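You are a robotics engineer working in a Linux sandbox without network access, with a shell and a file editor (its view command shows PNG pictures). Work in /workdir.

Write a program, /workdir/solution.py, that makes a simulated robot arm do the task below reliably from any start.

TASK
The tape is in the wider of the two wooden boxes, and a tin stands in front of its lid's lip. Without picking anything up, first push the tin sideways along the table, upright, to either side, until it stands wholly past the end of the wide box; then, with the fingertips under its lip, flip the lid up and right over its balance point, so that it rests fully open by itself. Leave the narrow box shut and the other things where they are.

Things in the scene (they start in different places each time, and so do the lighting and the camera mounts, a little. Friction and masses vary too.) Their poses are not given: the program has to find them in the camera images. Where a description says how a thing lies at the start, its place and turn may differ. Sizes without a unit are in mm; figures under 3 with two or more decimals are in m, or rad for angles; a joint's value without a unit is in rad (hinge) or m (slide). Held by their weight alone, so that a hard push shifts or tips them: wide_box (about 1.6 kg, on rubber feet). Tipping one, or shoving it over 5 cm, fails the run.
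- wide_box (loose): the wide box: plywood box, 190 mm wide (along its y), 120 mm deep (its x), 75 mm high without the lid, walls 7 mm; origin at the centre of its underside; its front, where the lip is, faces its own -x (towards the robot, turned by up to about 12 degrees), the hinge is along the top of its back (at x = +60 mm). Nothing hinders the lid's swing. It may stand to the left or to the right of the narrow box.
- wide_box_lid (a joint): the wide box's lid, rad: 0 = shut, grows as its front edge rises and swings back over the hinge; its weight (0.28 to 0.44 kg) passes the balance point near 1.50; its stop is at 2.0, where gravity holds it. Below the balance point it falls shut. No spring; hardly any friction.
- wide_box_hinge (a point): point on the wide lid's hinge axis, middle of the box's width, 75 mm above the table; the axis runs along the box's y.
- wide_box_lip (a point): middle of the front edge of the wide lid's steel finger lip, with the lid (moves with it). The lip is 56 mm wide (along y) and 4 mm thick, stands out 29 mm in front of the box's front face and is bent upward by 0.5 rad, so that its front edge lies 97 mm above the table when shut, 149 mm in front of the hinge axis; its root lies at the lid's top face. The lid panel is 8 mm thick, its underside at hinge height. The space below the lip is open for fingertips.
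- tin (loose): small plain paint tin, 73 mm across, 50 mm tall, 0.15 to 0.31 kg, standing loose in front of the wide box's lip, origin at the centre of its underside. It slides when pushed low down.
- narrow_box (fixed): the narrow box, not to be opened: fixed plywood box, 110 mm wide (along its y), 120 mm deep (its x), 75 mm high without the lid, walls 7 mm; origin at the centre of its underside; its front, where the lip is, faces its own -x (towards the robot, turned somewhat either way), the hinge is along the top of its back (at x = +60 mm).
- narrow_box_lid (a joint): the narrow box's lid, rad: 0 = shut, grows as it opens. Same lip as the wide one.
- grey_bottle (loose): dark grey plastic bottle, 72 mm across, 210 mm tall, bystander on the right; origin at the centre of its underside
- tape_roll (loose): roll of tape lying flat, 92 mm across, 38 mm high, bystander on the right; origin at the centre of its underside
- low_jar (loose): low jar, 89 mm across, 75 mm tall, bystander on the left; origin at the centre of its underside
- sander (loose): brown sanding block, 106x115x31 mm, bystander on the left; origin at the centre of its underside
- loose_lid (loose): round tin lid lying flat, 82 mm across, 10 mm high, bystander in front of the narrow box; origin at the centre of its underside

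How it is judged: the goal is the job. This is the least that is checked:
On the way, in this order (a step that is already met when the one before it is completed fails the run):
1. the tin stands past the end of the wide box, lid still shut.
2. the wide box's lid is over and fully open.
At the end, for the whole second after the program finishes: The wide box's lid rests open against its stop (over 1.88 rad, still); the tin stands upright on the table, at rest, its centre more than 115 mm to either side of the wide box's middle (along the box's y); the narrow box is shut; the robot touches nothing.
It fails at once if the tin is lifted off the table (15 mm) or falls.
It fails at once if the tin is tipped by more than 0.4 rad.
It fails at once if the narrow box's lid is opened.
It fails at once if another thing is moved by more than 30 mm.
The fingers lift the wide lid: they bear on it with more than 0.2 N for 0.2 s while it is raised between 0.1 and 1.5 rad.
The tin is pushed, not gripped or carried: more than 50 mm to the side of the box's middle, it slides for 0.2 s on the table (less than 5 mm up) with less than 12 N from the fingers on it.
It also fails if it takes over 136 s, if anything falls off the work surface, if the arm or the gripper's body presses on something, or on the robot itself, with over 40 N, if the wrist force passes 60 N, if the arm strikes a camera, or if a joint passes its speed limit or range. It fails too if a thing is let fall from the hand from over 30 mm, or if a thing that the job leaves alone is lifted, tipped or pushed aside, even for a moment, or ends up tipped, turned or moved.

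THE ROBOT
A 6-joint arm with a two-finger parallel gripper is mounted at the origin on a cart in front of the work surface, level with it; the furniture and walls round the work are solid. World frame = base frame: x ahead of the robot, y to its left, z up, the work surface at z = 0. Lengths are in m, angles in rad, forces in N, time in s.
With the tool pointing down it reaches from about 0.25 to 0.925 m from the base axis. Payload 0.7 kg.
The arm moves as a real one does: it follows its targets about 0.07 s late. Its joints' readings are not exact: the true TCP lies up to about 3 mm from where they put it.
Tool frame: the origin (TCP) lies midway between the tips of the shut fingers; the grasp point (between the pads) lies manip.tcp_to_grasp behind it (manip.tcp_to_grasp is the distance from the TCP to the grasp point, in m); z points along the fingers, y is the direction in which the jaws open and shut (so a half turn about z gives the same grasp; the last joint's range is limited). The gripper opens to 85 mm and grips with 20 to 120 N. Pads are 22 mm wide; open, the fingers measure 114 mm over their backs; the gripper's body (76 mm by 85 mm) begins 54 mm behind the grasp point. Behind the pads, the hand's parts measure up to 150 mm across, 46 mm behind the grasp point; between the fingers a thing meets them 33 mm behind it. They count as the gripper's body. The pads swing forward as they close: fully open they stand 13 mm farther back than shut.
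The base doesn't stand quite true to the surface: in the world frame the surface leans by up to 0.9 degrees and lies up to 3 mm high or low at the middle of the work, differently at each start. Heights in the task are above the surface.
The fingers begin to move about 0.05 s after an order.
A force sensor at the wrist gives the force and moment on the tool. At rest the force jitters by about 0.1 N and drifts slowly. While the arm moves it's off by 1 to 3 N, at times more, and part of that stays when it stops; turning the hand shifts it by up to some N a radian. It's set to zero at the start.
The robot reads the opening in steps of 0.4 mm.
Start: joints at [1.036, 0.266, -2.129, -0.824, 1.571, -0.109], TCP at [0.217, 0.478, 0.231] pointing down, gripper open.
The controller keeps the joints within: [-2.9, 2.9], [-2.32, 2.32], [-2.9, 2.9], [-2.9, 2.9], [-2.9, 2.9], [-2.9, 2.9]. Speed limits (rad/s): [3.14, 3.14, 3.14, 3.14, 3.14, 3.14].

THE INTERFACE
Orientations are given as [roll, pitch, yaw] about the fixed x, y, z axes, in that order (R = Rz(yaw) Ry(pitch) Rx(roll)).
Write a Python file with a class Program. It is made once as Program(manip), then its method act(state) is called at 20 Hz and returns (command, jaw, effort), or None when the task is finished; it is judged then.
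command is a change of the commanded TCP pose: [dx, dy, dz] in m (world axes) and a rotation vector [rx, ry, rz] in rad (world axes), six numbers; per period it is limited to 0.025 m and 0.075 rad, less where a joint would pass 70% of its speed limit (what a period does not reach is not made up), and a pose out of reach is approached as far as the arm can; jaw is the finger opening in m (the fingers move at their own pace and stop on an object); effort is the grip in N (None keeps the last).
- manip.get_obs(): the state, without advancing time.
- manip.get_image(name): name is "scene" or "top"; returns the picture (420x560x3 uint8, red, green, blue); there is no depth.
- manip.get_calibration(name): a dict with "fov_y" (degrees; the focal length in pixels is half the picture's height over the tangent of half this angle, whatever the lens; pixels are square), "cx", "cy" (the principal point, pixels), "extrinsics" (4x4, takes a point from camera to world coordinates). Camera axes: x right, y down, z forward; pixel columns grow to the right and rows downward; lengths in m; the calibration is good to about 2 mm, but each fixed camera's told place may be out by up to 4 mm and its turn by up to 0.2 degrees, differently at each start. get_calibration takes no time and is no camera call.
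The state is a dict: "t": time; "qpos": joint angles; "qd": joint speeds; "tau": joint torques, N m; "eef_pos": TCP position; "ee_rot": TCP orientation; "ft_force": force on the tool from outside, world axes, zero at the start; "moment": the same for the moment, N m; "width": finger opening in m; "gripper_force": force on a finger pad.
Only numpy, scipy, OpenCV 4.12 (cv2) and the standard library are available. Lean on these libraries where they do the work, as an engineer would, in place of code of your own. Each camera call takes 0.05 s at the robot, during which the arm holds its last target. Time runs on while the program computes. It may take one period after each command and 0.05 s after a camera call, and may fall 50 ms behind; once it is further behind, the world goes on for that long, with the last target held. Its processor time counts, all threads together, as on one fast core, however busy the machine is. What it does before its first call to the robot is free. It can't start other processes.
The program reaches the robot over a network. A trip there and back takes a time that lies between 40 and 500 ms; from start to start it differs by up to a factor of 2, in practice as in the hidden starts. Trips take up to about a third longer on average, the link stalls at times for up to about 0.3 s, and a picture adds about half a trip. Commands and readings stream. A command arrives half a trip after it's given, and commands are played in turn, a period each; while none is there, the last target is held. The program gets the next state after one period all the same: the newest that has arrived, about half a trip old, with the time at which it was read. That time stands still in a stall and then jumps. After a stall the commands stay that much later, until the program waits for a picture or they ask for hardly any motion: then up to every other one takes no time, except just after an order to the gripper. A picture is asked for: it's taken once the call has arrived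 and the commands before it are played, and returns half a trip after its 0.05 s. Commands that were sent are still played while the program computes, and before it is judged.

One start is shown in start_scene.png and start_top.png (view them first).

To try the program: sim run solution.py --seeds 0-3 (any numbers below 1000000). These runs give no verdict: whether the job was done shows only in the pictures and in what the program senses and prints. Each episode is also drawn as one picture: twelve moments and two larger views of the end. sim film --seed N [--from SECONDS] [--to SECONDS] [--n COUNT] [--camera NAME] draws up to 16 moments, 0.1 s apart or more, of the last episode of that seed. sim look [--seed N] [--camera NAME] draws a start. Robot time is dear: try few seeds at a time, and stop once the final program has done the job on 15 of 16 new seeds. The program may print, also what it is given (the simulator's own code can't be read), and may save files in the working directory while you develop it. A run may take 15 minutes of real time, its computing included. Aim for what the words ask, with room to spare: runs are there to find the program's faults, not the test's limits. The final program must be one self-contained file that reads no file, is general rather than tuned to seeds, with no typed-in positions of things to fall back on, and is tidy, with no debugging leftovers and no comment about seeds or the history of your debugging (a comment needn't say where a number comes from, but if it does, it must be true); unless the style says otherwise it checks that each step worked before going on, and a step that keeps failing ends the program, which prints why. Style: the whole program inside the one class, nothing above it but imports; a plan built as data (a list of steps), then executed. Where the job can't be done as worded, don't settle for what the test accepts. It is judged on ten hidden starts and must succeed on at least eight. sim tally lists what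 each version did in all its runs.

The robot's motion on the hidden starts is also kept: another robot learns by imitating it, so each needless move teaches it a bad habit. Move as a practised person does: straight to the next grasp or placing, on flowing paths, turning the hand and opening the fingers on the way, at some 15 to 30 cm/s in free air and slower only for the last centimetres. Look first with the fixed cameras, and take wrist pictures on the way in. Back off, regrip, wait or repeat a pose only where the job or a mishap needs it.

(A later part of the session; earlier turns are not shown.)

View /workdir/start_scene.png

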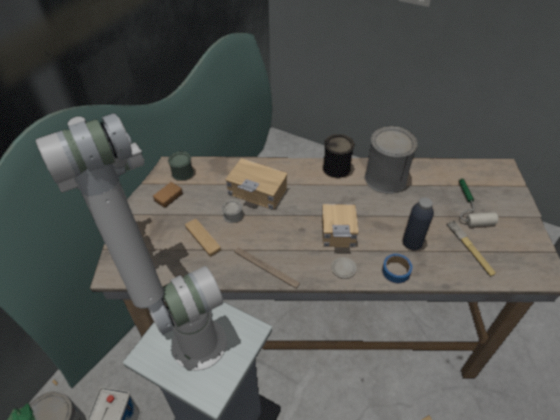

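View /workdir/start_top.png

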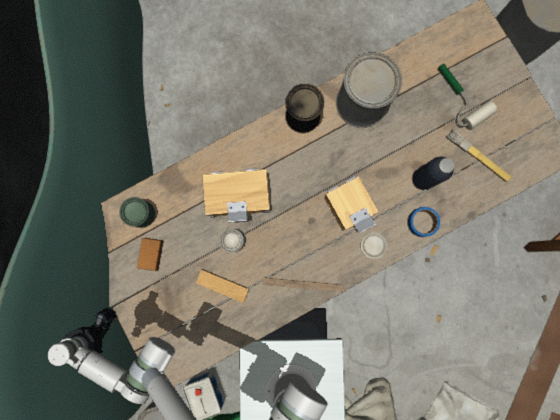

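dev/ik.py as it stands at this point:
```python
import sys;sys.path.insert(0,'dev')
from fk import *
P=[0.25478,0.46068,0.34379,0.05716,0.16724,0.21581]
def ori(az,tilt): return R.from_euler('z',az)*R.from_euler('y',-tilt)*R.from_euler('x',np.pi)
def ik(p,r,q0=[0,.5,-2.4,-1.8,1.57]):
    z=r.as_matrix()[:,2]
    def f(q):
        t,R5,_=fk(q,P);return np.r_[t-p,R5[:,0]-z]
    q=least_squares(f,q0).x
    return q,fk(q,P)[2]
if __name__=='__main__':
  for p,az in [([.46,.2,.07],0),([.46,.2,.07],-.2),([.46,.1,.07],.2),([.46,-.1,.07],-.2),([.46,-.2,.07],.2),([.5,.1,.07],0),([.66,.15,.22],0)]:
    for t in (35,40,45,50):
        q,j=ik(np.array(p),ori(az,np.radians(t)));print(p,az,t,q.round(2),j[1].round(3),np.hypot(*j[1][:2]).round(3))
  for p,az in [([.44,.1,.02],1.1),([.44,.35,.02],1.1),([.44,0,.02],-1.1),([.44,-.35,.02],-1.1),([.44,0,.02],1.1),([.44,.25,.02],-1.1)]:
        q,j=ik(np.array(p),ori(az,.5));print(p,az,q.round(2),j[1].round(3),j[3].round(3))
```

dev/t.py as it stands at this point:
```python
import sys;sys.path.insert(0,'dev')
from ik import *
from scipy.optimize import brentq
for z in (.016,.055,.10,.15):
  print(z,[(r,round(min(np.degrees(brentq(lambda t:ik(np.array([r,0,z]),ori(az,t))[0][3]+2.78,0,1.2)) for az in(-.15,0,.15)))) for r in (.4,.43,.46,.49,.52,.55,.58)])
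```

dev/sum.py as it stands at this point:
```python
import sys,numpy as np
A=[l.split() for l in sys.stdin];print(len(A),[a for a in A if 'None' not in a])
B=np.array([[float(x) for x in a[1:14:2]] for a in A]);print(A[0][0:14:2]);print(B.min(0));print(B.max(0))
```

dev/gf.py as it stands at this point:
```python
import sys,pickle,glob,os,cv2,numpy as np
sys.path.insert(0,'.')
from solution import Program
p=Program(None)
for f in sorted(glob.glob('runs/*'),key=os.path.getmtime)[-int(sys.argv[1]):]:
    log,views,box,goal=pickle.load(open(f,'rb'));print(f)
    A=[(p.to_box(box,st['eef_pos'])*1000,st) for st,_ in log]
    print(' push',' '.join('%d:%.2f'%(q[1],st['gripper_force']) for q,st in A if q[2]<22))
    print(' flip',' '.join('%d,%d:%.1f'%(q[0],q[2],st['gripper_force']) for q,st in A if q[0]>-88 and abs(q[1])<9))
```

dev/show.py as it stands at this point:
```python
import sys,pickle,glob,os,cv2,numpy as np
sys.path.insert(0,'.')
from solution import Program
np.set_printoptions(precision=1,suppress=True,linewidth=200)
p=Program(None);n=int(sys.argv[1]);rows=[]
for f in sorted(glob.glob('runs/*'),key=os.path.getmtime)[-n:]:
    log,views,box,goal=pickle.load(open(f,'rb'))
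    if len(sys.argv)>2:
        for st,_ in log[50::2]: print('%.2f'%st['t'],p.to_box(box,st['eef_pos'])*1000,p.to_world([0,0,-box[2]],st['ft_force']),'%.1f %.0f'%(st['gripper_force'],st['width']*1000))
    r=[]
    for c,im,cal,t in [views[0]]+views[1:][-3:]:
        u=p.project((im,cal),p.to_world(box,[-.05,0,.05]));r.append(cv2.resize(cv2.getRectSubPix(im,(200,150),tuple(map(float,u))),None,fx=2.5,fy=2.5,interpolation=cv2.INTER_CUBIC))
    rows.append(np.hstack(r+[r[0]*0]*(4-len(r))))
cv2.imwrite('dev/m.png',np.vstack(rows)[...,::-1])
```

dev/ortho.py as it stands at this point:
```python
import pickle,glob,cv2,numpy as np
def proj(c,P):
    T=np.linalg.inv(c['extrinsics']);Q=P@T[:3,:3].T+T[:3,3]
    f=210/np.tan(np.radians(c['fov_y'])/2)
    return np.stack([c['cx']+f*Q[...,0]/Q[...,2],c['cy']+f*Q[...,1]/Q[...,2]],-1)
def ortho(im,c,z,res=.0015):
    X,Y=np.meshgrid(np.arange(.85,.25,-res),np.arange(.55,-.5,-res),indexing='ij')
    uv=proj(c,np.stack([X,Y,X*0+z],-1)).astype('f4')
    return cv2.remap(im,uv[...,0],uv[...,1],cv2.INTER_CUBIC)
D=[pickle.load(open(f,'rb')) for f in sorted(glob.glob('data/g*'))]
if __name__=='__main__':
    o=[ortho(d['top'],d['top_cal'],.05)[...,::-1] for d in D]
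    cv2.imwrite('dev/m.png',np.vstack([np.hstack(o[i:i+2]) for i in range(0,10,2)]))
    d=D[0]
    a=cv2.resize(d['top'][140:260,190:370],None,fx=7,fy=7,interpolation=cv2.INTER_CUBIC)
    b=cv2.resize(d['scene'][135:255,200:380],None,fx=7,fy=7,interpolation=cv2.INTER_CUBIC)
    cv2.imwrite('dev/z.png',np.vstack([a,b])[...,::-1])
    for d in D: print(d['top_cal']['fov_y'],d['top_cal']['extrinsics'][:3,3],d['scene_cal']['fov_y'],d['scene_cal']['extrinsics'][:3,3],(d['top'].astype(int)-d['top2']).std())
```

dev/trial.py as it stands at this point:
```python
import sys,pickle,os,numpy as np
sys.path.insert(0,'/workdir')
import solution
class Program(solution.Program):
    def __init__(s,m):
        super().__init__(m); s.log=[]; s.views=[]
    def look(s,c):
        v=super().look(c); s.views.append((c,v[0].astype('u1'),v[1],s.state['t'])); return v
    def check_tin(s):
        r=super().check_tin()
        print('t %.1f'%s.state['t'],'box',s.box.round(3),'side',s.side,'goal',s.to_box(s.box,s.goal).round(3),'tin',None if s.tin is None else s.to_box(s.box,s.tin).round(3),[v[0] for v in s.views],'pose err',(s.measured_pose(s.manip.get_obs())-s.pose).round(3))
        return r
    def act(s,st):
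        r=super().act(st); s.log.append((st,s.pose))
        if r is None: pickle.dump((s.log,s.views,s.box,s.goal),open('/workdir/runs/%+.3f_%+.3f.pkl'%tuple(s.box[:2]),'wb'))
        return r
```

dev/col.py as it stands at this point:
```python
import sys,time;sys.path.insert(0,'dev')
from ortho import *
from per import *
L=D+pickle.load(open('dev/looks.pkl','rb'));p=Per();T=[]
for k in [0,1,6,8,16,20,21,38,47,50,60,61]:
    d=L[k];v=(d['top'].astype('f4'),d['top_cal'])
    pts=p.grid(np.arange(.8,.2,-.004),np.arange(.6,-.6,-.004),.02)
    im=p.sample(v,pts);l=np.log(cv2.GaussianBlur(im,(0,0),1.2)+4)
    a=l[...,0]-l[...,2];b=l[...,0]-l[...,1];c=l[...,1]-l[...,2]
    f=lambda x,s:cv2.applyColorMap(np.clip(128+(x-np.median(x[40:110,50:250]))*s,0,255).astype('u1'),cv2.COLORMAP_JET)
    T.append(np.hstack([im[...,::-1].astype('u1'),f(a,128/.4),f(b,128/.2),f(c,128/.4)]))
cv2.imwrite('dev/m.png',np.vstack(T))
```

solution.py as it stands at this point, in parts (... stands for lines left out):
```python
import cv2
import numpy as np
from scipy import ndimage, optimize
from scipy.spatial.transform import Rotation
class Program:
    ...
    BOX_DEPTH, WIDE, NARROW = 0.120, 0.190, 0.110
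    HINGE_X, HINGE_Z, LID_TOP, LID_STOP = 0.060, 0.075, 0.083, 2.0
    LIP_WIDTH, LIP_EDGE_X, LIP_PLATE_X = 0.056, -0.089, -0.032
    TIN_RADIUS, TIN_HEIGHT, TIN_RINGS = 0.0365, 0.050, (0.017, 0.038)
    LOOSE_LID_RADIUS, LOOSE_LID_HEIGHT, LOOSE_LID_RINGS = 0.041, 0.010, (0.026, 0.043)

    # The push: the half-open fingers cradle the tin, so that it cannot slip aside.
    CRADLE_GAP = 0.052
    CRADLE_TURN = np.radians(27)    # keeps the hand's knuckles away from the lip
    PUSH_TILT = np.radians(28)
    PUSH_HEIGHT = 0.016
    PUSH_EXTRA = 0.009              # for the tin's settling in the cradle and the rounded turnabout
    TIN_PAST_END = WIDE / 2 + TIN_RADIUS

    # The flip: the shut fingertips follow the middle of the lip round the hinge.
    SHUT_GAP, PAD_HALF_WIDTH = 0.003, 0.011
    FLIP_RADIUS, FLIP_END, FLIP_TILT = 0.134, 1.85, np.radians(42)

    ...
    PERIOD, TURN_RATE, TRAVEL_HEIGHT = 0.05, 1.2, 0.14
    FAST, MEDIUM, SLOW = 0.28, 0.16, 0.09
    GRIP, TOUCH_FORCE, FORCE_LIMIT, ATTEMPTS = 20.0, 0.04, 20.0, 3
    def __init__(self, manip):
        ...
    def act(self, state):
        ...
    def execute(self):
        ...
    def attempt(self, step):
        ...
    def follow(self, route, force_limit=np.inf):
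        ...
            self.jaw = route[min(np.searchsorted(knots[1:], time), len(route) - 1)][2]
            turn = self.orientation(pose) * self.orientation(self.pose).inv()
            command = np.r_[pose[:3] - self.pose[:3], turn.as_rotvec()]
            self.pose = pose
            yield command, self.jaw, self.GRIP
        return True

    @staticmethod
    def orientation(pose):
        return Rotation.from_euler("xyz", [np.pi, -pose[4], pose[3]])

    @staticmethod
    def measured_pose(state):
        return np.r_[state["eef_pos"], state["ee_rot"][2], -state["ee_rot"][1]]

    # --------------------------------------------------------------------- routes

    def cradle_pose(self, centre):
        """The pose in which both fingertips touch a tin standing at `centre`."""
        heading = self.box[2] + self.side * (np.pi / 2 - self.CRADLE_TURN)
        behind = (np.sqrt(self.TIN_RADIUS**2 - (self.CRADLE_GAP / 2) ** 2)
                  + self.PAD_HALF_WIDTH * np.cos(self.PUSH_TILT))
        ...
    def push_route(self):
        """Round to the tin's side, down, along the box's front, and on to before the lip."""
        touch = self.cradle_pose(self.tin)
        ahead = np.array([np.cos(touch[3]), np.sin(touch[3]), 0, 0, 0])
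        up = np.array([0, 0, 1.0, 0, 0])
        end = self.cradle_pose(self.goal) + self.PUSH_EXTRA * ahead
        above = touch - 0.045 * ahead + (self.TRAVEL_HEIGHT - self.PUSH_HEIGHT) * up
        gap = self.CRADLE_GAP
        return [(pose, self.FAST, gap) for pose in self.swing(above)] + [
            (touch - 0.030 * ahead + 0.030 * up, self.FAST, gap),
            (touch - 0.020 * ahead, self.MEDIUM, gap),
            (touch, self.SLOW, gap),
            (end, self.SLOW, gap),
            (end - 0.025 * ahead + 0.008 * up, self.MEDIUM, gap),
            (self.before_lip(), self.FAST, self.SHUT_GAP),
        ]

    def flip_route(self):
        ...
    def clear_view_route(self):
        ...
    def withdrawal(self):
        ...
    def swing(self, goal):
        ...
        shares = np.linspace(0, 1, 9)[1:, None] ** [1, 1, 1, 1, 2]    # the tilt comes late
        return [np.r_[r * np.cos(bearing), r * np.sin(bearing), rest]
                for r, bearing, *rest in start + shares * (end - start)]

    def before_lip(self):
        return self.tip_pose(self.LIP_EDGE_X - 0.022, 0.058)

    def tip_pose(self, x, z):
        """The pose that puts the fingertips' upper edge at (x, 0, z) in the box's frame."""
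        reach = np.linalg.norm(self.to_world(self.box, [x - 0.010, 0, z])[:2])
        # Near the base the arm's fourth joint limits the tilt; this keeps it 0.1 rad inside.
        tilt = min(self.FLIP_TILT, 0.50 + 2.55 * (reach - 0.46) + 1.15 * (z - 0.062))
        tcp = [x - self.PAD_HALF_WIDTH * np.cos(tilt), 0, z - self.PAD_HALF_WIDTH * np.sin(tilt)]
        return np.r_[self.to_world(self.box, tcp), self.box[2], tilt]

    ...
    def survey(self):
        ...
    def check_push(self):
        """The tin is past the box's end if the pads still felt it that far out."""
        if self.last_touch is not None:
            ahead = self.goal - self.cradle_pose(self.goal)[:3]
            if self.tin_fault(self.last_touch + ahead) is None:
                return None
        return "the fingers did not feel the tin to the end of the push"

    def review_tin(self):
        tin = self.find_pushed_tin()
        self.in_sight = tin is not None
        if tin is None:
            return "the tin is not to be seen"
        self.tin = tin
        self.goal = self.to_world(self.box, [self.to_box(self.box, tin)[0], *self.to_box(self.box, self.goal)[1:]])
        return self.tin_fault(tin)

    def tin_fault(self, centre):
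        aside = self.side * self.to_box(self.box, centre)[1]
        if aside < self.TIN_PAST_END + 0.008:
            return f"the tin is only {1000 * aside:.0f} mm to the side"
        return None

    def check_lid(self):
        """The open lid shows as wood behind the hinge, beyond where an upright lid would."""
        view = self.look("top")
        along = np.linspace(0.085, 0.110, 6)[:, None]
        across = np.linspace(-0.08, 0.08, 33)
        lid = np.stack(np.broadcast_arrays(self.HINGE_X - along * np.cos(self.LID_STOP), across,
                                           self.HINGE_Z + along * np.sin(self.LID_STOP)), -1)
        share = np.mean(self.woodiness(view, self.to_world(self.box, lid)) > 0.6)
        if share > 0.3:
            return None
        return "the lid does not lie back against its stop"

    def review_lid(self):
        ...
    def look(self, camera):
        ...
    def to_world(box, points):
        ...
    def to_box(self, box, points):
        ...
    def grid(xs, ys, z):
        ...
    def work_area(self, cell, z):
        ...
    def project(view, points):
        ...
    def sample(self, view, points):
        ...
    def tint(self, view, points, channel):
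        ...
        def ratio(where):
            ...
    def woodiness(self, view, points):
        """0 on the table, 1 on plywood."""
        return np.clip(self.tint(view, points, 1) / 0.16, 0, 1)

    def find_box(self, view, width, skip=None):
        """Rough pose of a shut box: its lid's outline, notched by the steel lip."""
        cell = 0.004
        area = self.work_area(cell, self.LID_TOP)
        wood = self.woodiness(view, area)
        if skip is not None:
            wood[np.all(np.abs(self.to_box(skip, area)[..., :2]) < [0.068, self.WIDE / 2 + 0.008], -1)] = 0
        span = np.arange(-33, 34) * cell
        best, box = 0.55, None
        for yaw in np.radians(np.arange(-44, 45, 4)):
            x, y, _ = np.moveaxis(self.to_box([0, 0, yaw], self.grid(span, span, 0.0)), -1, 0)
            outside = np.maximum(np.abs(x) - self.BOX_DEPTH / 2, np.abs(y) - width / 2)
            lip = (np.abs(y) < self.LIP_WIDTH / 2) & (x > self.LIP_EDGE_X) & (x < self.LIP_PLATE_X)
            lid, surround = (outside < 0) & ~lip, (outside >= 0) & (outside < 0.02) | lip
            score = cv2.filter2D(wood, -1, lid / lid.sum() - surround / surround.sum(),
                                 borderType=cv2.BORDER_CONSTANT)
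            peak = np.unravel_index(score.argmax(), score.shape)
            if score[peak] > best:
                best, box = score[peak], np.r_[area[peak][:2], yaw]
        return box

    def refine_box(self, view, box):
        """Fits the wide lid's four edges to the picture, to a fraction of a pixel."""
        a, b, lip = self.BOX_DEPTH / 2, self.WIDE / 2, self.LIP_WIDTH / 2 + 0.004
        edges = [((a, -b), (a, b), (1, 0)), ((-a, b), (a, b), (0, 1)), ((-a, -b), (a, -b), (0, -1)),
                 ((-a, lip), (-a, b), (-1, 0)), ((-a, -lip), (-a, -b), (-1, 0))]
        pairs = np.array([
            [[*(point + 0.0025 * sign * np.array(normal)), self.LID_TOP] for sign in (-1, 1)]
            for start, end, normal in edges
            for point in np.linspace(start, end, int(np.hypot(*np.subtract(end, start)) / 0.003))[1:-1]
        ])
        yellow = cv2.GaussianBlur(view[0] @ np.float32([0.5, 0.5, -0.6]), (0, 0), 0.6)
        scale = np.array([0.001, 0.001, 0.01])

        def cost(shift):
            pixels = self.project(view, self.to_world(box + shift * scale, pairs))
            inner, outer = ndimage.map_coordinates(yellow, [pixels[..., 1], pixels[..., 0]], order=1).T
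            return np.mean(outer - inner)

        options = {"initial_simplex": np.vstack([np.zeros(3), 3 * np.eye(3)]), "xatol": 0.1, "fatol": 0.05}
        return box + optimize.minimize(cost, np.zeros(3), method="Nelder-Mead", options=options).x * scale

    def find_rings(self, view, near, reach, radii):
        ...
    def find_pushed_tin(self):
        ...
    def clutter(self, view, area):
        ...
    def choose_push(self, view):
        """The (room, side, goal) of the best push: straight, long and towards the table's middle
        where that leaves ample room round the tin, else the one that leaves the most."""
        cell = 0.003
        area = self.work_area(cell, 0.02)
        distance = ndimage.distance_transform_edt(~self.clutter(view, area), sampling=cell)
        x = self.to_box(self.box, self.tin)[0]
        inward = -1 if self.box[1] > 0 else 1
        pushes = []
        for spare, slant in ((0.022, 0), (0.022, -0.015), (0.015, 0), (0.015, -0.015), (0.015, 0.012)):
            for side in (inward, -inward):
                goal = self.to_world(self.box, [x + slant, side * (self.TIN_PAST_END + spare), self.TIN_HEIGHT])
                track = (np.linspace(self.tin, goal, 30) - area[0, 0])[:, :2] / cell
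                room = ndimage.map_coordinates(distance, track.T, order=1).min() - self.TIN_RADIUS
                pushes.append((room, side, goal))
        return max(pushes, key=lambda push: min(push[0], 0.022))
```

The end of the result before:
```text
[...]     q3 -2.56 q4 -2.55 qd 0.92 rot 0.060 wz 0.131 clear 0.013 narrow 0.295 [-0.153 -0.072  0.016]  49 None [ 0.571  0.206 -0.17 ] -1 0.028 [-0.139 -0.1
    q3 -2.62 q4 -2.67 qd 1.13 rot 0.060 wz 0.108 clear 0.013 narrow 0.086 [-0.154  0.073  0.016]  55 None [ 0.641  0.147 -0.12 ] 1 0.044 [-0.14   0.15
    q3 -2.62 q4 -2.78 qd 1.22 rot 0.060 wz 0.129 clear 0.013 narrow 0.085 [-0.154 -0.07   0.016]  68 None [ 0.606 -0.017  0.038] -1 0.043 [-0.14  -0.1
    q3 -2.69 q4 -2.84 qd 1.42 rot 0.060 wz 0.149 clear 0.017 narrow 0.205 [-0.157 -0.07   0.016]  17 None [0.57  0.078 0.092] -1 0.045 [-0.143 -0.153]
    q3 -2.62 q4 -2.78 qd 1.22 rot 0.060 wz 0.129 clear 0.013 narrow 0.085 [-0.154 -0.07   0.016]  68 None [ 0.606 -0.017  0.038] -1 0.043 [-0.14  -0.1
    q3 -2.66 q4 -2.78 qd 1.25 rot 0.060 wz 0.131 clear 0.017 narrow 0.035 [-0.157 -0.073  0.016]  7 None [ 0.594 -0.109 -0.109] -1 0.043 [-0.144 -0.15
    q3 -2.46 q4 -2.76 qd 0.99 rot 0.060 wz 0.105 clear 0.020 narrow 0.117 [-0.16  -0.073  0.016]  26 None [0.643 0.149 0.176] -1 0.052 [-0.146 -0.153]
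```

```bash
cd /workdir; cat > dev/t.py <<'E'
import sys;sys.path[:0]=['dev','.']
from ik import *
from solution import Program
np.set_printoptions(precision=2,suppress=True,linewidth=200)
st=pickle.load(open('data/g00_919.pkl','rb'))['st']
for box in([.57,.078,.092],[.55,.06,.2],[.55,-.06,-.2],[.55,0,0]):
  for side in(1,-1):
    p=Program(None);p.state=st;p.pose=p.measured_pose(st);p.box=np.array(box);p.side=side;p.tin=p.to_world(box,[-.148,0,.05]);p.goal=p.to_world(box,[-.148,.153*side,.05]);q=st['qpos'][:5];o=[]
    for rt in(p.push_route,p.flip_route):
        for _ in p.follow(rt()):
            q,J=ik(p.pose[:3],p.orientation(p.pose),q);o.append([q[3],q[2],*p.to_box(box,p.pose[:3]),*p.pose[3:]])
    o=np.array(o);print(box,side,o[o[:,0].argmin()],o[:,1].min().round(2))
E
python3 dev/t.py
```

```text
[0.57, 0.078, 0.092] 1 [-2.82 -2.7  -0.14  0.03  0.04  0.43  0.48] -2.73
[0.57, 0.078, 0.092] -1 [-2.84 -2.69 -0.14 -0.04  0.04 -0.31  0.48] -2.7
[0.55, 0.06, 0.2] 1 [-2.84 -2.79 -0.14  0.04  0.04  0.65  0.45] -2.82
[0.55, 0.06, 0.2] -1 [-2.95 -2.74 -0.15 -0.06  0.04 -0.4   0.46] -2.83
[0.55, -0.06, -0.2] 1 [-2.9  -2.76 -0.14  0.05  0.04  0.29  0.45] -2.83
[0.55, -0.06, -0.2] -1 [-2.92 -2.76 -0.15 -0.06  0.04 -0.77  0.46] -2.77
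[0.55, 0, 0] 1 [-2.9  -2.79 -0.14  0.05  0.04  0.5   0.45] -2.81
[0.55, 0, 0] -1 [-2.96 -2.76 -0.15 -0.06  0.04 -0.61  0.46] -2.77
```

```bash
cd /workdir; python3 - <<'E'
s=open('solution.py').read()
def rep(a,b):
    global s
    assert a in s,a
    s=s.replace(a,b)
rep("np.radians(27)","np.radians(29)")
rep("        gap = self.CRADLE_GAP\n","""        leaving = end - 0.025 * ahead + 0.008 * up
        turning = 0.6 * leaving + 0.4 * self.before_lip()
        turning[4] = min(turning[4], self.tilt_limit(turning) + 0.05)
        gap = self.CRADLE_GAP
""")
rep("""(end - 0.025 * ahead + 0.008 * up, self.MEDIUM, gap),
""","""(leaving, self.MEDIUM, gap),
            (turning, self.FAST, self.SHUT_GAP),
""")
a=s.index("        reach = np.linalg.norm(self.to_world(self.box, [x - 0.010");b=s.index("        tcp = [")
s=s[:a]+"        tilt = min(self.FLIP_TILT, self.tilt_limit(self.to_world(self.box, [x - 0.010, 0, z - 0.006])))\n"+s[b:]
rep("    def tip_pose",'''    @staticmethod
    def tilt_limit(tcp):
        """The outward tilt at which the arm's fourth joint is about 0.1 rad short of its limit."""
        return 0.50 + 2.55 * (np.hypot(tcp[0], tcp[1]) - 0.46) + 1.15 * (tcp[2] - 0.056)

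    def tip_pose''')
open('solution.py','w').write(s)
E
python3 dev/t.py & python3 dev/off.py 1 | python3 dev/sum.py; wait
cat > dev/trial.py <<'E'
import sys,pickle,os,numpy as np
sys.path.insert(0,'/workdir')
import solution
class Program(solution.Program):
    def __init__(s,m):
        super().__init__(m); s.log=[]; s.views=[]
    def look(s,c):
        v=super().look(c); s.views.append((c,v[0].astype('u1'),v[1],s.state['t'])); return v
    def act(s,st):
        r=super().act(st); s.log.append((st,s.pose))
        if r is None:
            pickle.dump((s.log,s.views,s.box,s.goal),open('/workdir/runs/%+.3f_%+.3f.pkl'%tuple(s.box[:2]),'wb'))
            v=(s.views[-1][1].astype('f4'),s.views[-1][2]);t=s.find_rings(v,s.goal,.025,s.TIN_RINGS)
            print('box',s.box.round(3),'goal',s.to_box(s.box,s.goal).round(3),'tin',None if t is None else s.to_box(s.box,t).round(3),len(s.views),'err',(s.measured_pose(s.manip.get_obs())-s.pose).round(3))
        return r
E
sim run dev/trial.py --seeds 107; sim run dev/trial.py --seeds 127;  sim run dev/trial.py --seeds 156; python3 dev/gf.py 3; python3 dev/show.py 3
```

View /workdir/dev/m.png

```text
[0.57, 0.078, 0.092] 1 [-2.8  -2.69 -0.13  0.02  0.05  0.33  0.47] -2.75
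[0.57, 0.078, 0.092] -1 [-2.8  -2.69 -0.13 -0.03  0.05 -0.18  0.46] -2.7
[0.55, 0.06, 0.2] 1 [-2.76 -2.75 -0.13  0.01  0.05  0.32  0.42] -2.82
[0.55, 0.06, 0.2] -1 [-2.89 -2.73 -0.16 -0.09  0.03 -0.7   0.46] -2.85
[0.55, -0.06, -0.2] 1 [-2.83 -2.76 -0.14  0.04  0.04  0.18  0.42] -2.85
[0.55, -0.06, -0.2] -1 [-2.83 -2.78 -0.17 -0.09  0.03 -1.12  0.45] -2.78
[0.55, 0, 0] 1 [-2.8  -2.77 -0.13  0.03  0.05  0.28  0.4 ] -2.81
[0.55, 0, 0] -1 [-2.89 -2.77 -0.17 -0.09  0.03 -0.91  0.45] -2.79
70 []
['q3', 'q4', 'qd', 'rot', 'wz', 'clear', 'narrow']
[-2.77  -2.8    0.9    0.06   0.099  0.013  0.038]
[-2.39  -2.43   1.43   0.06   0.159  0.03   0.313]
seed 107: ran (11.8 s, 0.16 s of it while the program computed)
  peaks (forces smoothed over 0.04 s; joint_speed as a share of its limit): {'wrist_N': 2.98, 'joint_speed': 0.45}
  printed:
    Done: the tin is past the end of the wide box and the lid is open.
    box [0.565 0.078 0.094] goal [-0.142 -0.154  0.05 ] tin [-0.145 -0.149  0.05 ] 2 err [ 0.     0.003 -0.     0.003 -0.   ]
seed 107 drawn, picture: /workdir/pics/film_16_107.png
1 run
seed 127: ran (11.66 s, 0.17 s of it while the program computed)
  peaks (forces smoothed over 0.04 s; joint_speed as a share of its limit): {'wrist_N': 2.37, 'joint_speed': 0.36}
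  printed:
    Done: the tin is past the end of the wide box and the lid is open.
    box [0.627 0.161 0.162] goal [-0.147  0.153  0.05 ] tin [-0.15   0.147  0.05 ] 2 err [ 0.     0.001 -0.     0.     0.   ]
seed 127 drawn, picture: /workdir/pics/film_17_127.png
1 run
seed 156: ran (13.36 s, 0.2 s of it while the program computed)
  peaks (forces smoothed over 0.04 s; joint_speed as a share of its limit): {'wrist_N': 3.59, 'joint_speed': 0.39}
  printed:
    Done: the tin is past the end of the wide box and the lid is open.
    box [ 0.595 -0.245 -0.169] goal [-0.148  0.147  0.05 ] tin [-0.147  0.134  0.05 ] 2 err [ 0.001  0.001 -0.     0.     0.   ]
seed 156 drawn, picture: /workdir/pics/film_18_156.png
1 run
runs/+0.565_+0.078.pkl
 push 26:0.00 22:0.00 19:0.00 16:0.00 11:0.84 5:0.13 0:0.15 -3:0.11 -3:0.11 -3:0.11 -8:0.11 -12:0.13 -26:0.12 -30:0.12 -34:0.16 -39:0.16 -40:0.15 -44:0.15 -49:0.15 -57:0.15 -61:0.17 -65:0.16 -67:0.17 -71:0.17 -76:0.17 -84:0.18 -89:0.18 -90:0.18 -94:0.20 -99:0.21 -108:0.23 -112:0.24 -114:0.24 -119:0.22 -122:0.14 -123:0.19 -123:0.06 -120:0.00
 flip -87,57:0.0 -84,59:0.0 -83,62:0.0 -81,66:0.0 -80,71:0.4 -80,75:0.5 -80,79:0.5 -80,84:0.5 -80,92:0.5 -78,97:0.6 -78,102:0.6 -76,108:0.6 -74,115:0.6 -71,125:0.6 -68,132:0.6 -64,139:0.7 -60,145:0.9 -55,151:0.9 -52,155:1.0 -48,159:0.9 -43,165:0.6 -37,171:0.5 -27,180:0.5 -20,185:0.4 -18,186:0.4 -11,191:0.4 -4,195:0.4 5,200:0.3 11,203:0.3 15,205:0.3 20,207:0.2 25,208:0.2 30,210:0.2 34,211:0.2 39,212:0.2 46,213:0.1 51,214:0.1 56,215:0.1 60,216:0.1 65,217:0.1 70,218:0.0 75,219:0.0 79,219:0.0
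runs/+0.627_+0.161.pkl
 push -22:0.00 -18:0.00 -10:0.00 -6:0.00 -2:0.00 2:0.02 7:0.35 12:0.27 16:0.20 21:0.35 25:0.28 30:0.28 34:0.28 39:0.29 39:0.29 43:0.29 48:0.30 52:0.30 61:0.30 66:0.30 67:0.30 67:0.30 70:0.30 75:0.30 79:0.30 90:0.30 97:0.30 102:0.31 106:0.30 112:0.31 117:0.29 120:0.25 122:0.15 123:0.16 123:0.12 120:0.00
 flip -85,55:0.0 -83,58:0.0 -82,61:0.0 -80,65:0.0 -79,70:0.9 -79,75:0.7 -79,78:0.7 -79,82:0.7 -79,87:0.7 -78,94:0.7 -77,99:0.7 -75,106:0.7 -73,113:0.7 -71,120:0.7 -69,127:0.7 -65,136:0.8 -61,143:0.7 -57,148:0.7 -57,148:0.7 -57,148:0.7 -53,153:0.7 -48,159:0.7 -42,165:0.6 -22,183:0.5 -18,186:0.5 -11,190:0.5 -4,194:0.4 4,199:0.4 10,202:0.3 16,205:0.3 22,207:0.3 26,208:0.2 31,209:0.2 36,211:0.2 41,213:0.2 45,215:0.1 49,216:0.1 53,218:0.1 58,218:0.1 64,218:0.1 69,218:0.1 73,217:0.0 77,217:0.0 81,217:0.0
runs/+0.595_-0.245.pkl
 push -21:0.00 -17:0.00 -13:0.00 -8:0.00 -5:0.00 -1:0.00 2:0.00 3:0.00 6:0.00 11:0.28 16:0.48 20:0.39 30:0.43 35:0.45 39:0.47 44:0.47 50:0.47 55:0.47 58:0.46 61:0.46 66:0.45 70:0.43 76:0.40 80:0.38 85:0.35 89:0.31 92:0.30 92:0.30 96:0.28 101:0.27 105:0.28 116:0.11 117:0.19 117:0.00 115:0.00 110:0.00
 flip -87,54:0.0 -86,54:0.0 -85,54:0.0 -83,56:0.0 -82,61:0.0 -80,75:0.9 -80,80:0.5 -80,85:0.5 -80,85:0.5 -80,85:0.5 -79,91:0.5 -78,95:0.5 -77,98:0.5 -73,113:0.5 -71,120:0.5 -69,127:0.6 -68,129:0.6 -68,129:0.6 -68,129:0.6 -50,157:1.2 -44,163:1.3 -39,169:1.2 -33,175:1.0 -28,178:0.9 -23,182:0.8 -18,186:0.3 -15,188:1.1 -9,191:0.9 -9,191:0.9 -9,191:0.9 -5,193:0.7 0,196:0.3 7,200:0.3 14,203:0.3 31,209:0.2 38,212:0.1 43,214:0.1 48,216:0.1 53,217:0.1 56,218:0.1 60,218:0.1 65,218:0.1
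```

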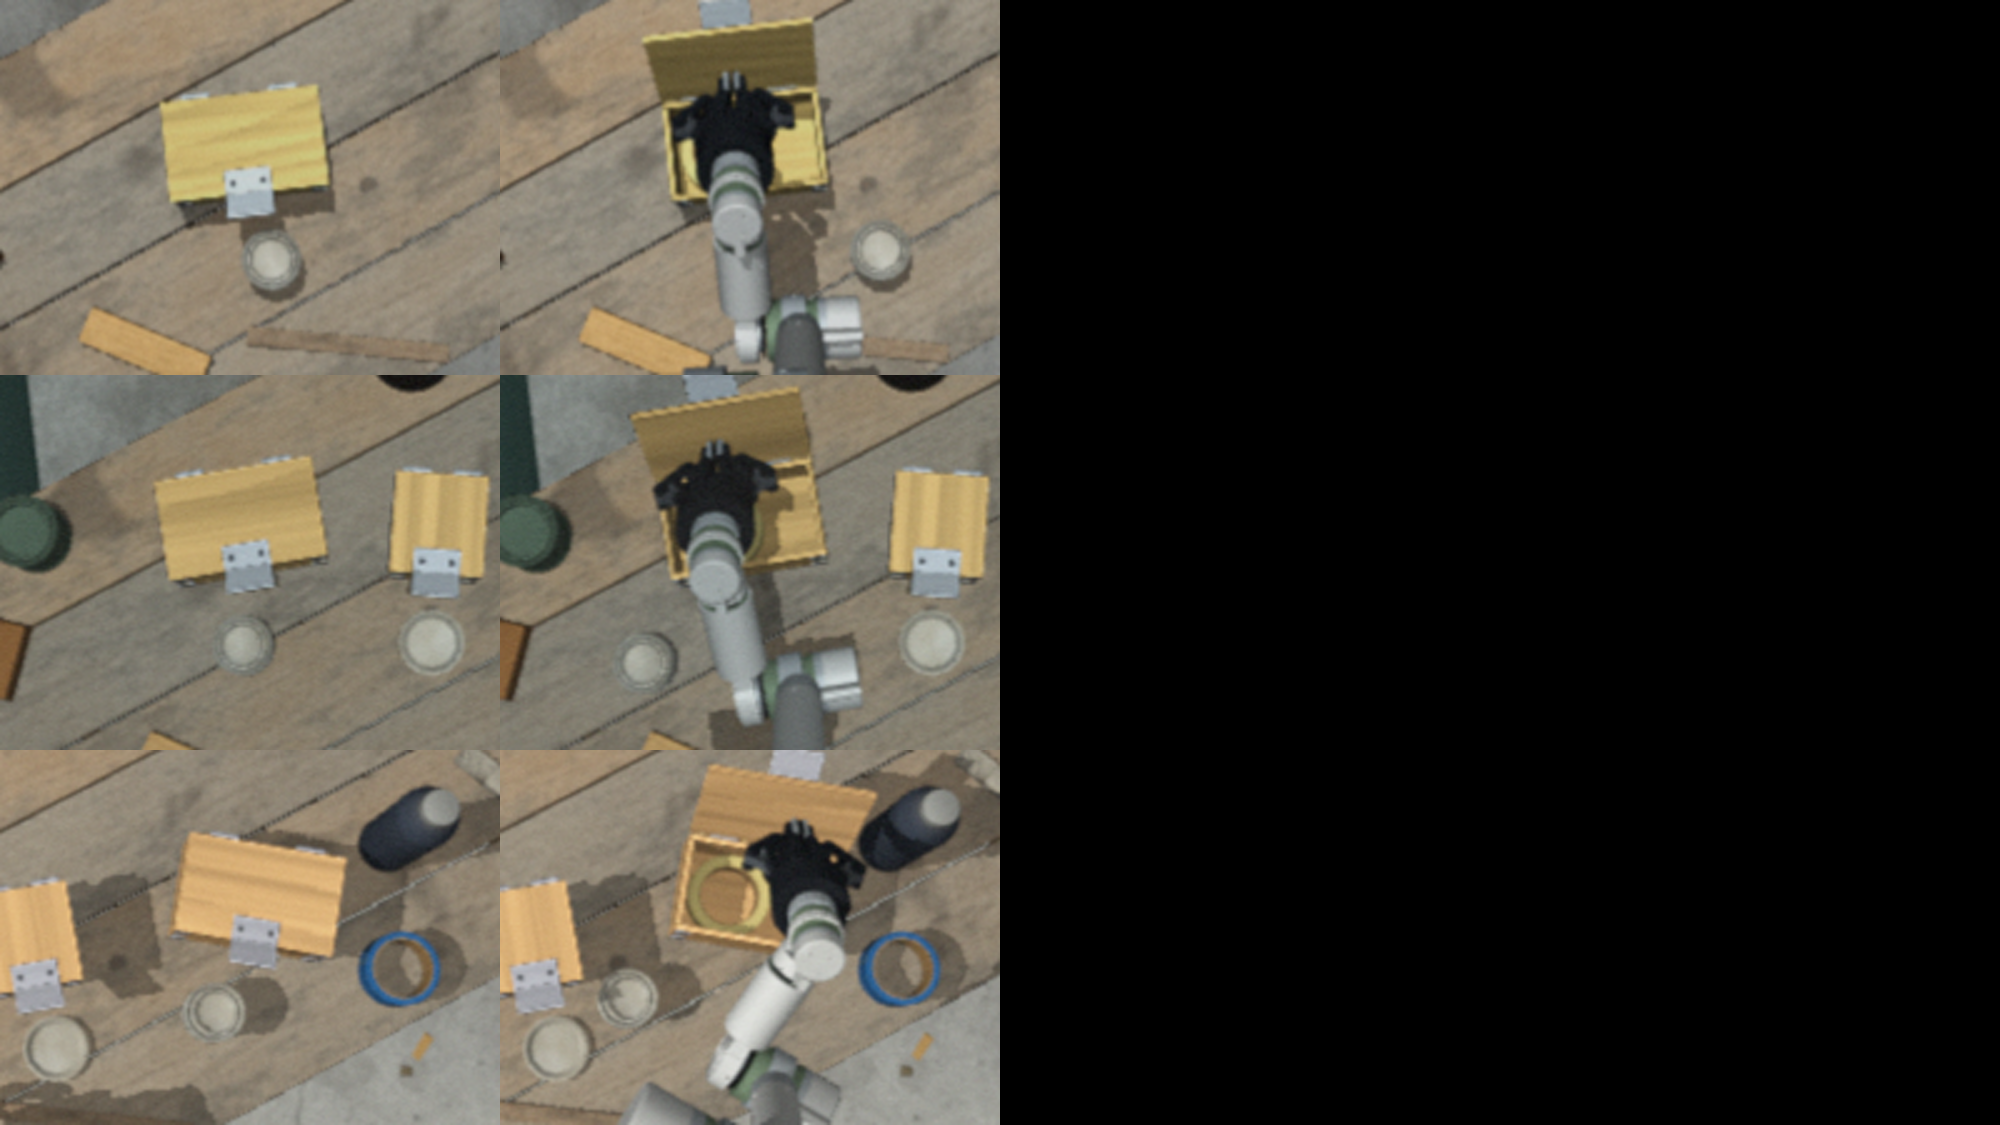

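```bash
cd /workdir; python3 - <<'E'
s=open('solution.py').read()
def rep(a,b):
    global s
    assert a in s,a
    s=s.replace(a,b)
a=s.index("    PUSH_EXTRA");b=s.index("    TIN_PAST")
s=s[:a]+"    TIN_LAG = 0.006                 # the tin settles this much deeper between the pads\n    TURNABOUT = 0.006               # lost where the hand reverses, as corners are rounded\n"+s[b:]
rep("        end = self.cradle_pose(self.goal) + self.PUSH_EXTRA * ahead\n","        overrun = self.to_world([0, 0, self.box[2]], [0, self.side * (self.TIN_LAG + self.TURNABOUT), 0])\n        end = self.cradle_pose(self.goal + overrun)\n")
rep('''            if self.tin_fault(self.last_touch + ahead) is None:
''','''            if self.tin_aside(self.last_touch + ahead) - self.TIN_LAG > self.TIN_PAST_END + 0.003:
''')
a=s.index("        return self.tin_fault(tin)");b=s.index("    def check_lid")
s=s[:a]+'''        if self.tin_aside(tin) > self.TIN_PAST_END + 0.003:
            return None
        return f"the tin is only {1000 * self.tin_aside(tin):.0f} mm to the side"

    def tin_aside(self, centre):
        return self.side * self.to_box(self.box, centre)[1]

'''+s[b:]
rep("(0.015, 0), (0.015, -0.015), (0.015, 0.012)","(0.017, 0), (0.017, -0.015), (0.017, 0.008)")
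open('solution.py','w').write(s)
E
cat > dev/mar.py <<'E'
import sys;sys.path[:0]=['dev','.']
from ortho import *
src=open('solution.py').read().replace("        return box\n\n    def refine","        self.sc.append(best)\n        return box\n\n    def refine").replace("best, box = 0.55","best, box = 0.")
exec(src)
L=D+pickle.load(open('dev/looks.pkl','rb'));o=[]
for k,d in enumerate(L):
    p=Program(None);p.sc=[];v=(d['top'].astype('f4'),d['top_cal']);b=p.find_box(v,.19);p.find_box(v,.11,b);p.find_box(v,.19,b)
    p.box=b;p.look=lambda c:v
    lid=np.median(p.tint(v,p.to_world(b,p.grid(np.arange(-.02,.05,.003),np.arange(-.08,.08,.003),.083)),1))
    o.append([k,*p.sc,lid,p.check_lid() is None])
o=np.array(o);np.set_printoptions(precision=2,suppress=True);print(o[o[:,1].argsort()][:6],o.min(0),o.max(0),sep='\n')
E
python3 dev/mar.py
cat > dev/fault.py <<'E'
import sys,numpy as np
sys.path[:0]=['/workdir','/workdir/dev']
import trial
class Program(trial.Program):
    n=0;m=0
    def push_route(s):
        s.n+=1;g=s.goal
        if s.n==1: s.goal=(s.goal+s.tin)/2
        r=super().push_route();s.goal=g
        if s.n==1: r=r[:-2]+[(r[-3][0]+[0,0,.08,0,0],.15,.05)]
        return r
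    def flip_route(s):
        s.m+=1;r=super().flip_route()
        if s.m==1: r=r[:8]+r[6:0:-1]+[(s.before_lip(),.1,.003)]
        return r
E
sim run dev/fault.py --seeds 3
```

```text
[[56.    0.61  0.79  0.55  0.26  0.  ]
 [63.    0.63  0.82  0.53  0.26  0.  ]
 [10.    0.64  0.79  0.54  0.24  0.  ]
 [35.    0.64  0.84  0.52  0.29  0.  ]
 [53.    0.64  0.85  0.53  0.26  0.  ]
 [43.    0.64  0.71  0.63  0.24  0.  ]]
[0.   0.61 0.61 0.47 0.19 0.  ]
[69.    0.83  0.87  0.63  0.33  0.  ]
seed 3: ran (30.19 s, 0.24 s of it while the program computed)
  peaks (forces smoothed over 0.04 s; joint_speed as a share of its limit): {'wrist_N': 4.35, 'joint_speed': 0.42}
  printed:
    Looking again, as the fingers did not feel the tin to the end of the push.
    Attempt 1 to push the tin aside: the tin is only 73 mm to the side.
    Looking again, as the lid does not lie back against its stop.
    Attempt 1 to flip the lid open: the lid does not lie back against its stop.
    Done: the tin is past the end of the wide box and the lid is open.
    box [ 0.622 -0.167  0.032] goal [-0.153  0.153  0.05 ] tin [-0.161  0.149  0.05 ] 7 err [ 0.     0.001 -0.     0.     0.   ]
seed 3 drawn, picture: /workdir/pics/film_19_3.png
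1 run
```

```bash
cd /workdir; sed -i 's|np.clip(self.tint(view, points, 1) / 0.16, 0, 1)|np.clip((self.tint(view, points, 1) - 0.07) / 0.10, 0, 1)|' solution.py; cat >> dev/mar.py <<'E'
print('least gap',(o[:,1]-o[:,3]).min(),o[(o[:,1]-o[:,3]).argsort()[:3]])
import os
for f in sorted(glob.glob('runs/*'),key=os.path.getmtime):
    log,views,box,goal=pickle.load(open(f,'rb'));v=(views[-1][1].astype('f4'),views[-1][2])
    al=np.linspace(.085,.11,6)[:,None];lid=np.stack(np.broadcast_arrays(.06-al*np.cos(2),np.linspace(-.08,.08,33),.075+al*np.sin(2)),-1)
    print(np.mean(p.woodiness(v,p.to_world(box,lid))>.6),end=' ')
E
python3 dev/mar.py; python3 dev/off.py | awk '{print $0}' | sed 's/[][]/ /g' | sort -k7 -n | head -4
```

```text
[[60.    0.73  0.7   0.47  0.22  0.  ]
 [56.    0.76  0.87  0.56  0.26  0.  ]
 [27.    0.77  0.89  0.55  0.29  0.  ]
 [63.    0.79  0.9   0.55  0.26  0.  ]
 [14.    0.79  0.83  0.58  0.28  0.  ]
 [10.    0.8   0.86  0.56  0.24  0.  ]]
[0.   0.73 0.7  0.47 0.19 0.  ]
[69.    0.91  0.93  0.62  0.33  0.  ]
least gap 0.184922993183136 [[43.    0.8   0.77  0.62  0.24  0.  ]
 [18.    0.81  0.79  0.61  0.26  0.  ]
 [56.    0.76  0.87  0.56  0.26  0.  ]]
1.0 1.0 1.0 1.0 1.0 1.0 1.0 66 None   0.599 -0.241 -0.171  1 0.014  -0.148  0.149  True 0.18
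38 None   0.546 -0.253 -0.042  1 0.025  -0.144  0.153  True 0.18
61 None   0.555 -0.154  0.074  1 0.026  -0.156  0.153  True 0.18
12 None   0.563  0.146 -0.084  -1 0.028  -0.149 -0.153  True 0.17
```

```bash
cd /workdir; sed -n 1,275p solution.py; awk 'length>115' solution.py
```

```text
import cv2
import numpy as np
from scipy import ndimage, optimize
from scipy.spatial.transform import Rotation


class Program:
    """Pushes the tin past the end of the wide box, then flips that box's lid open.

    A box is (x, y, yaw); its own frame has x from lip to hinge and y along the hinge.
    A hand pose is (x, y, z, heading, tilt): the fingers lean `tilt` away from straight
    down, tips towards `heading`, and the jaws' axis stays level.
    A view is (image, calibration). Units: m, rad, s, N.
    """

    # The things.
    BOX_DEPTH, WIDE, NARROW = 0.120, 0.190, 0.110
    HINGE_X, HINGE_Z, LID_TOP, LID_STOP = 0.060, 0.075, 0.083, 2.0
    LIP_WIDTH, LIP_EDGE_X, LIP_PLATE_X = 0.056, -0.089, -0.032
    TIN_RADIUS, TIN_HEIGHT, TIN_RINGS = 0.0365, 0.050, (0.017, 0.038)
    LOOSE_LID_RADIUS, LOOSE_LID_HEIGHT, LOOSE_LID_RINGS = 0.041, 0.010, (0.026, 0.043)

    # The push: the half-open fingers cradle the tin, so that it cannot slip aside.
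    CRADLE_GAP = 0.052
    CRADLE_TURN = np.radians(29)    # keeps the hand's knuckles away from the lip
    PUSH_TILT = np.radians(28)
    PUSH_HEIGHT = 0.016
    TIN_LAG = 0.006                 # the tin settles this much deeper between the pads
    TURNABOUT = 0.006               # lost where the hand reverses, as corners are rounded
    TIN_PAST_END = WIDE / 2 + TIN_RADIUS

    # The flip: the shut fingertips follow the middle of the lip round the hinge.
    SHUT_GAP, PAD_HALF_WIDTH = 0.003, 0.011
    FLIP_RADIUS, FLIP_END, FLIP_TILT = 0.134, 1.85, np.radians(42)

    # Motion.
    PERIOD, TURN_RATE, TRAVEL_HEIGHT = 0.05, 1.2, 0.14
    FAST, MEDIUM, SLOW = 0.28, 0.16, 0.09
    GRIP, TOUCH_FORCE, FORCE_LIMIT, ATTEMPTS = 20.0, 0.04, 20.0, 3

    def __init__(self, manip):
        self.manip = manip
        self.state = self.pose = self.jaw = self.last_touch = None
        self.box = self.tin = self.goal = self.side = self.loose_lid = None
        self.in_sight = True
        # "route" gives a step's waypoints and "check" what is wrong after it, or None.
        # After a failed check the arm gets out of the way and "review" looks afresh.
        self.plan = [
            {"name": "find the box and the tin", "route": None, "check": self.survey, "review": None},
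            {"name": "push the tin aside", "route": self.push_route,
             "check": self.check_push, "review": self.review_tin},
            {"name": "flip the lid open", "route": self.flip_route,
             "check": self.check_lid, "review": self.review_lid},
        ]
        self.commands = self.execute()

    def act(self, state):
        self.state = state
        if state["gripper_force"] > self.TOUCH_FORCE:
            self.last_touch = np.array(state["eef_pos"])
        return next(self.commands, None)

    # ------------------------------------------------------------------ execution

    def execute(self):
        self.jaw = self.state["width"]
        self.pose = self.measured_pose(self.state)
        for step in self.plan:
            for attempt in range(1, self.ATTEMPTS + 1):
                fault = yield from self.attempt(step)
                if fault is None:
                    break
                print(f"Attempt {attempt} to {step['name']}: {fault}.")
            else:
                print(f"Stopping: could not {step['name']}: {fault}.")
                return
        print("Done: the tin is past the end of the wide box and the lid is open.")

    def attempt(self, step):
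        """Tries a step once; returns what is wrong, or None."""
        self.last_touch = None
        if step["route"] and self.in_sight and not (yield from self.follow(step["route"](), self.FORCE_LIMIT)):
            fault = "the hand ran into something"
            yield from self.follow(self.withdrawal())
        else:
            fault = step["check"]()
            if fault:    # readings may be late, or things still settling
                yield from [(np.zeros(6), self.jaw, self.GRIP)] * 12
                fault = step["check"]()
        if fault and step["review"]:
            print(f"Looking again, as {fault}.")
            yield from self.follow(self.clear_view_route())
            fault = step["review"]()
        return fault

    def follow(self, route, force_limit=np.inf):
        """Streams one flowing motion through (pose, speed, jaw) waypoints; False if blocked."""
        poses = np.array([self.pose] + [pose for pose, _, _ in route])
        durations = [
            max(np.linalg.norm(leg[:3]) / speed, np.linalg.norm(leg[3:]) / self.TURN_RATE, 1e-3)
            for leg, (_, speed, _) in zip(np.diff(poses, axis=0), route)
        ]
        knots = np.r_[0, np.cumsum(durations)]
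        blend = 3    # periods on either side over which corners and speed changes are rounded
        times = np.arange(1 - blend, knots[-1] / self.PERIOD + blend + 1) * self.PERIOD
        path = np.column_stack([np.interp(times, knots, column) for column in poses.T])
        path = ndimage.gaussian_filter1d(path, blend / 1.5, axis=0, mode="nearest", radius=blend)
        for time, pose in zip(times, path):
            if np.linalg.norm(self.state["ft_force"]) > force_limit:
                return False
            self.jaw = route[min(np.searchsorted(knots[1:], time), len(route) - 1)][2]
            turn = self.orientation(pose) * self.orientation(self.pose).inv()
            command = np.r_[pose[:3] - self.pose[:3], turn.as_rotvec()]
            self.pose = pose
            yield command, self.jaw, self.GRIP
        return True

    @staticmethod
    def orientation(pose):
        return Rotation.from_euler("xyz", [np.pi, -pose[4], pose[3]])

    @staticmethod
    def measured_pose(state):
        return np.r_[state["eef_pos"], state["ee_rot"][2], -state["ee_rot"][1]]

    # --------------------------------------------------------------------- routes

    def cradle_pose(self, centre):
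        """The pose in which both fingertips touch a tin standing at `centre`."""
        heading = self.box[2] + self.side * (np.pi / 2 - self.CRADLE_TURN)
        behind = (np.sqrt(self.TIN_RADIUS**2 - (self.CRADLE_GAP / 2) ** 2)
                  + self.PAD_HALF_WIDTH * np.cos(self.PUSH_TILT))
        x, y = centre[:2] - behind * np.array([np.cos(heading), np.sin(heading)])
        return np.array([x, y, self.PUSH_HEIGHT, heading, self.PUSH_TILT])

    def push_route(self):
        """Round to the tin's side, down, along the box's front, and on to before the lip."""
        touch = self.cradle_pose(self.tin)
        ahead = np.array([np.cos(touch[3]), np.sin(touch[3]), 0, 0, 0])
        up = np.array([0, 0, 1.0, 0, 0])
        overrun = self.to_world([0, 0, self.box[2]], [0, self.side * (self.TIN_LAG + self.TURNABOUT), 0])
        end = self.cradle_pose(self.goal + overrun)
        above = touch - 0.045 * ahead + (self.TRAVEL_HEIGHT - self.PUSH_HEIGHT) * up
        leaving = end - 0.025 * ahead + 0.008 * up
        turning = 0.6 * leaving + 0.4 * self.before_lip()
        turning[4] = min(turning[4], self.tilt_limit(turning) + 0.05)
        gap = self.CRADLE_GAP
        return [(pose, self.FAST, gap) for pose in self.swing(above)] + [
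            (touch - 0.030 * ahead + 0.030 * up, self.FAST, gap),
            (touch - 0.020 * ahead, self.MEDIUM, gap),
            (touch, self.SLOW, gap),
            (end, self.SLOW, gap),
            (leaving, self.MEDIUM, gap),
            (turning, self.FAST, self.SHUT_GAP),
            (self.before_lip(), self.FAST, self.SHUT_GAP),
        ]

    def flip_route(self):
        """Scoop under the lip, carry it past the balance point, and draw back a little."""
        route = []
        if np.linalg.norm((self.pose - self.before_lip())[:3]) > 0.01:
            route += [(self.before_lip(), self.SLOW)]
        for angle in np.linspace(-0.1, self.FLIP_END, 20):
            # The arc widens so that the tips slide out along the lip and cannot wedge at its root.
            radius = self.FLIP_RADIUS + 0.002 * angle + 0.012 * max(angle - 0.7, 0) ** 2
            x, z = self.HINGE_X - radius * np.cos(angle), self.HINGE_Z + radius * np.sin(angle)
            route += [(self.tip_pose(x, z), self.MEDIUM if 0.3 < angle < 1.4 else self.SLOW)]
        route += [(self.tip_pose(x - 0.045, z + 0.015), self.MEDIUM)]
        return [(pose, speed, self.SHUT_GAP) for pose, speed in route]

    def clear_view_route(self):
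        """Up and nearly upright, which draws the elbow back out of the cameras' way."""
        spot = self.to_world(self.box, [-0.17, -self.side * 0.04, 0.24])
        return [(np.r_[spot, self.box[2], 0.15], self.SLOW, self.jaw)]

    def withdrawal(self):
        back = -0.10 * self.orientation(self.pose).apply([0, 0, 1])
        return [(self.pose + np.r_[back, 0, 0], self.MEDIUM, self.jaw)]

    def swing(self, goal):
        """Poses along an arc about the robot's base, from the present pose to the goal."""
        start, end = (np.r_[np.hypot(p[0], p[1]), np.arctan2(p[1], p[0]), p[2:]] for p in (self.pose, goal))
        start[2] = max(start[2], self.TRAVEL_HEIGHT)
        shares = np.linspace(0, 1, 9)[1:, None] ** [1, 1, 1, 1, 2]    # the tilt comes late
        return [np.r_[r * np.cos(bearing), r * np.sin(bearing), rest]
                for r, bearing, *rest in start + shares * (end - start)]

    def before_lip(self):
        return self.tip_pose(self.LIP_EDGE_X - 0.022, 0.058)

    @staticmethod
    def tilt_limit(tcp):
        """The outward tilt at which the arm's fourth joint is about 0.1 rad short of its limit."""
        return 0.50 + 2.55 * (np.hypot(tcp[0], tcp[1]) - 0.46) + 1.15 * (tcp[2] - 0.056)

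    def tip_pose(self, x, z):
        """The pose that puts the fingertips' upper edge at (x, 0, z) in the box's frame."""
        tilt = min(self.FLIP_TILT, self.tilt_limit(self.to_world(self.box, [x - 0.010, 0, z - 0.006])))
        tcp = [x - self.PAD_HALF_WIDTH * np.cos(tilt), 0, z - self.PAD_HALF_WIDTH * np.sin(tilt)]
        return np.r_[self.to_world(self.box, tcp), self.box[2], tilt]

    # --------------------------------------------------------------------- checks

    def survey(self):
        """Finds both boxes, the tin and the loose lid, and picks the side to push to."""
        view = self.look("top")
        box = self.find_box(view, self.WIDE)
        if box is None:
            return "the wide box is not to be seen"
        self.box = self.refine_box(view, box)
        front = self.to_world(self.box, [self.LIP_EDGE_X - 1.5 * self.TIN_RADIUS, 0, self.TIN_HEIGHT])
        self.tin = self.find_rings(view, front, 0.06, self.TIN_RINGS)
        if self.tin is None:
            return "no tin is to be seen in front of the lip"
        narrow = self.find_box(view, self.NARROW, skip=self.box)
        if narrow is not None:
            front = self.to_world(narrow, [self.LIP_EDGE_X - self.LOOSE_LID_RADIUS, 0, self.LOOSE_LID_HEIGHT])
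            self.loose_lid = self.find_rings(view, front, 0.06, self.LOOSE_LID_RINGS)
        room, self.side, self.goal = self.choose_push(view)
        if room < 0.003:
            return "there is no room for the tin on either side"
        return None

    def check_push(self):
        """The tin is past the box's end if the pads still felt it that far out."""
        if self.last_touch is not None:
            ahead = self.goal - self.cradle_pose(self.goal)[:3]
            if self.tin_aside(self.last_touch + ahead) - self.TIN_LAG > self.TIN_PAST_END + 0.003:
                return None
        return "the fingers did not feel the tin to the end of the push"

    def review_tin(self):
        tin = self.find_pushed_tin()
        self.in_sight = tin is not None
        if tin is None:
            return "the tin is not to be seen"
        self.tin = tin
        self.goal = self.to_world(self.box, [self.to_box(self.box, tin)[0], *self.to_box(self.box, self.goal)[1:]])
        if self.tin_aside(tin) > self.TIN_PAST_END + 0.003:
            return None
        return f"the tin is only {1000 * self.tin_aside(tin):.0f} mm to the side"

    def tin_aside(self, centre):
        return self.side * self.to_box(self.box, centre)[1]

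    def check_lid(self):
        """The open lid shows as wood behind the hinge, beyond where an upright lid would."""
        view = self.look("top")
        along = np.linspace(0.085, 0.110, 6)[:, None]
        across = np.linspace(-0.08, 0.08, 33)
        lid = np.stack(np.broadcast_arrays(self.HINGE_X - along * np.cos(self.LID_STOP), across,
                                           self.HINGE_Z + along * np.sin(self.LID_STOP)), -1)
        share = np.mean(self.woodiness(view, self.to_world(self.box, lid)) > 0.6)
        if share > 0.3:
            return None
        return "the lid does not lie back against its stop"

    def review_lid(self):
        """A lid that is not open has fallen shut; the box is found again in case it shifted."""
        fault = self.check_lid()
        if fault:
            view = self.look("top")
            box = self.find_box(view, self.WIDE)
            self.in_sight = box is not None and np.linalg.norm((box - self.box)[:2]) < 0.05
            if not self.in_sight:
                return "the lid is to be seen neither open nor shut"
            self.box = self.refine_box(view, box)
        return fault

    # ----------------------------------------------------------------- perception

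    def look(self, camera):
        image = self.manip.get_image(camera).astype(np.float32)
        # All commands have been played by now, so any shortfall is motion that the arm left out.
        measured = self.measured_pose(self.manip.get_obs())
```

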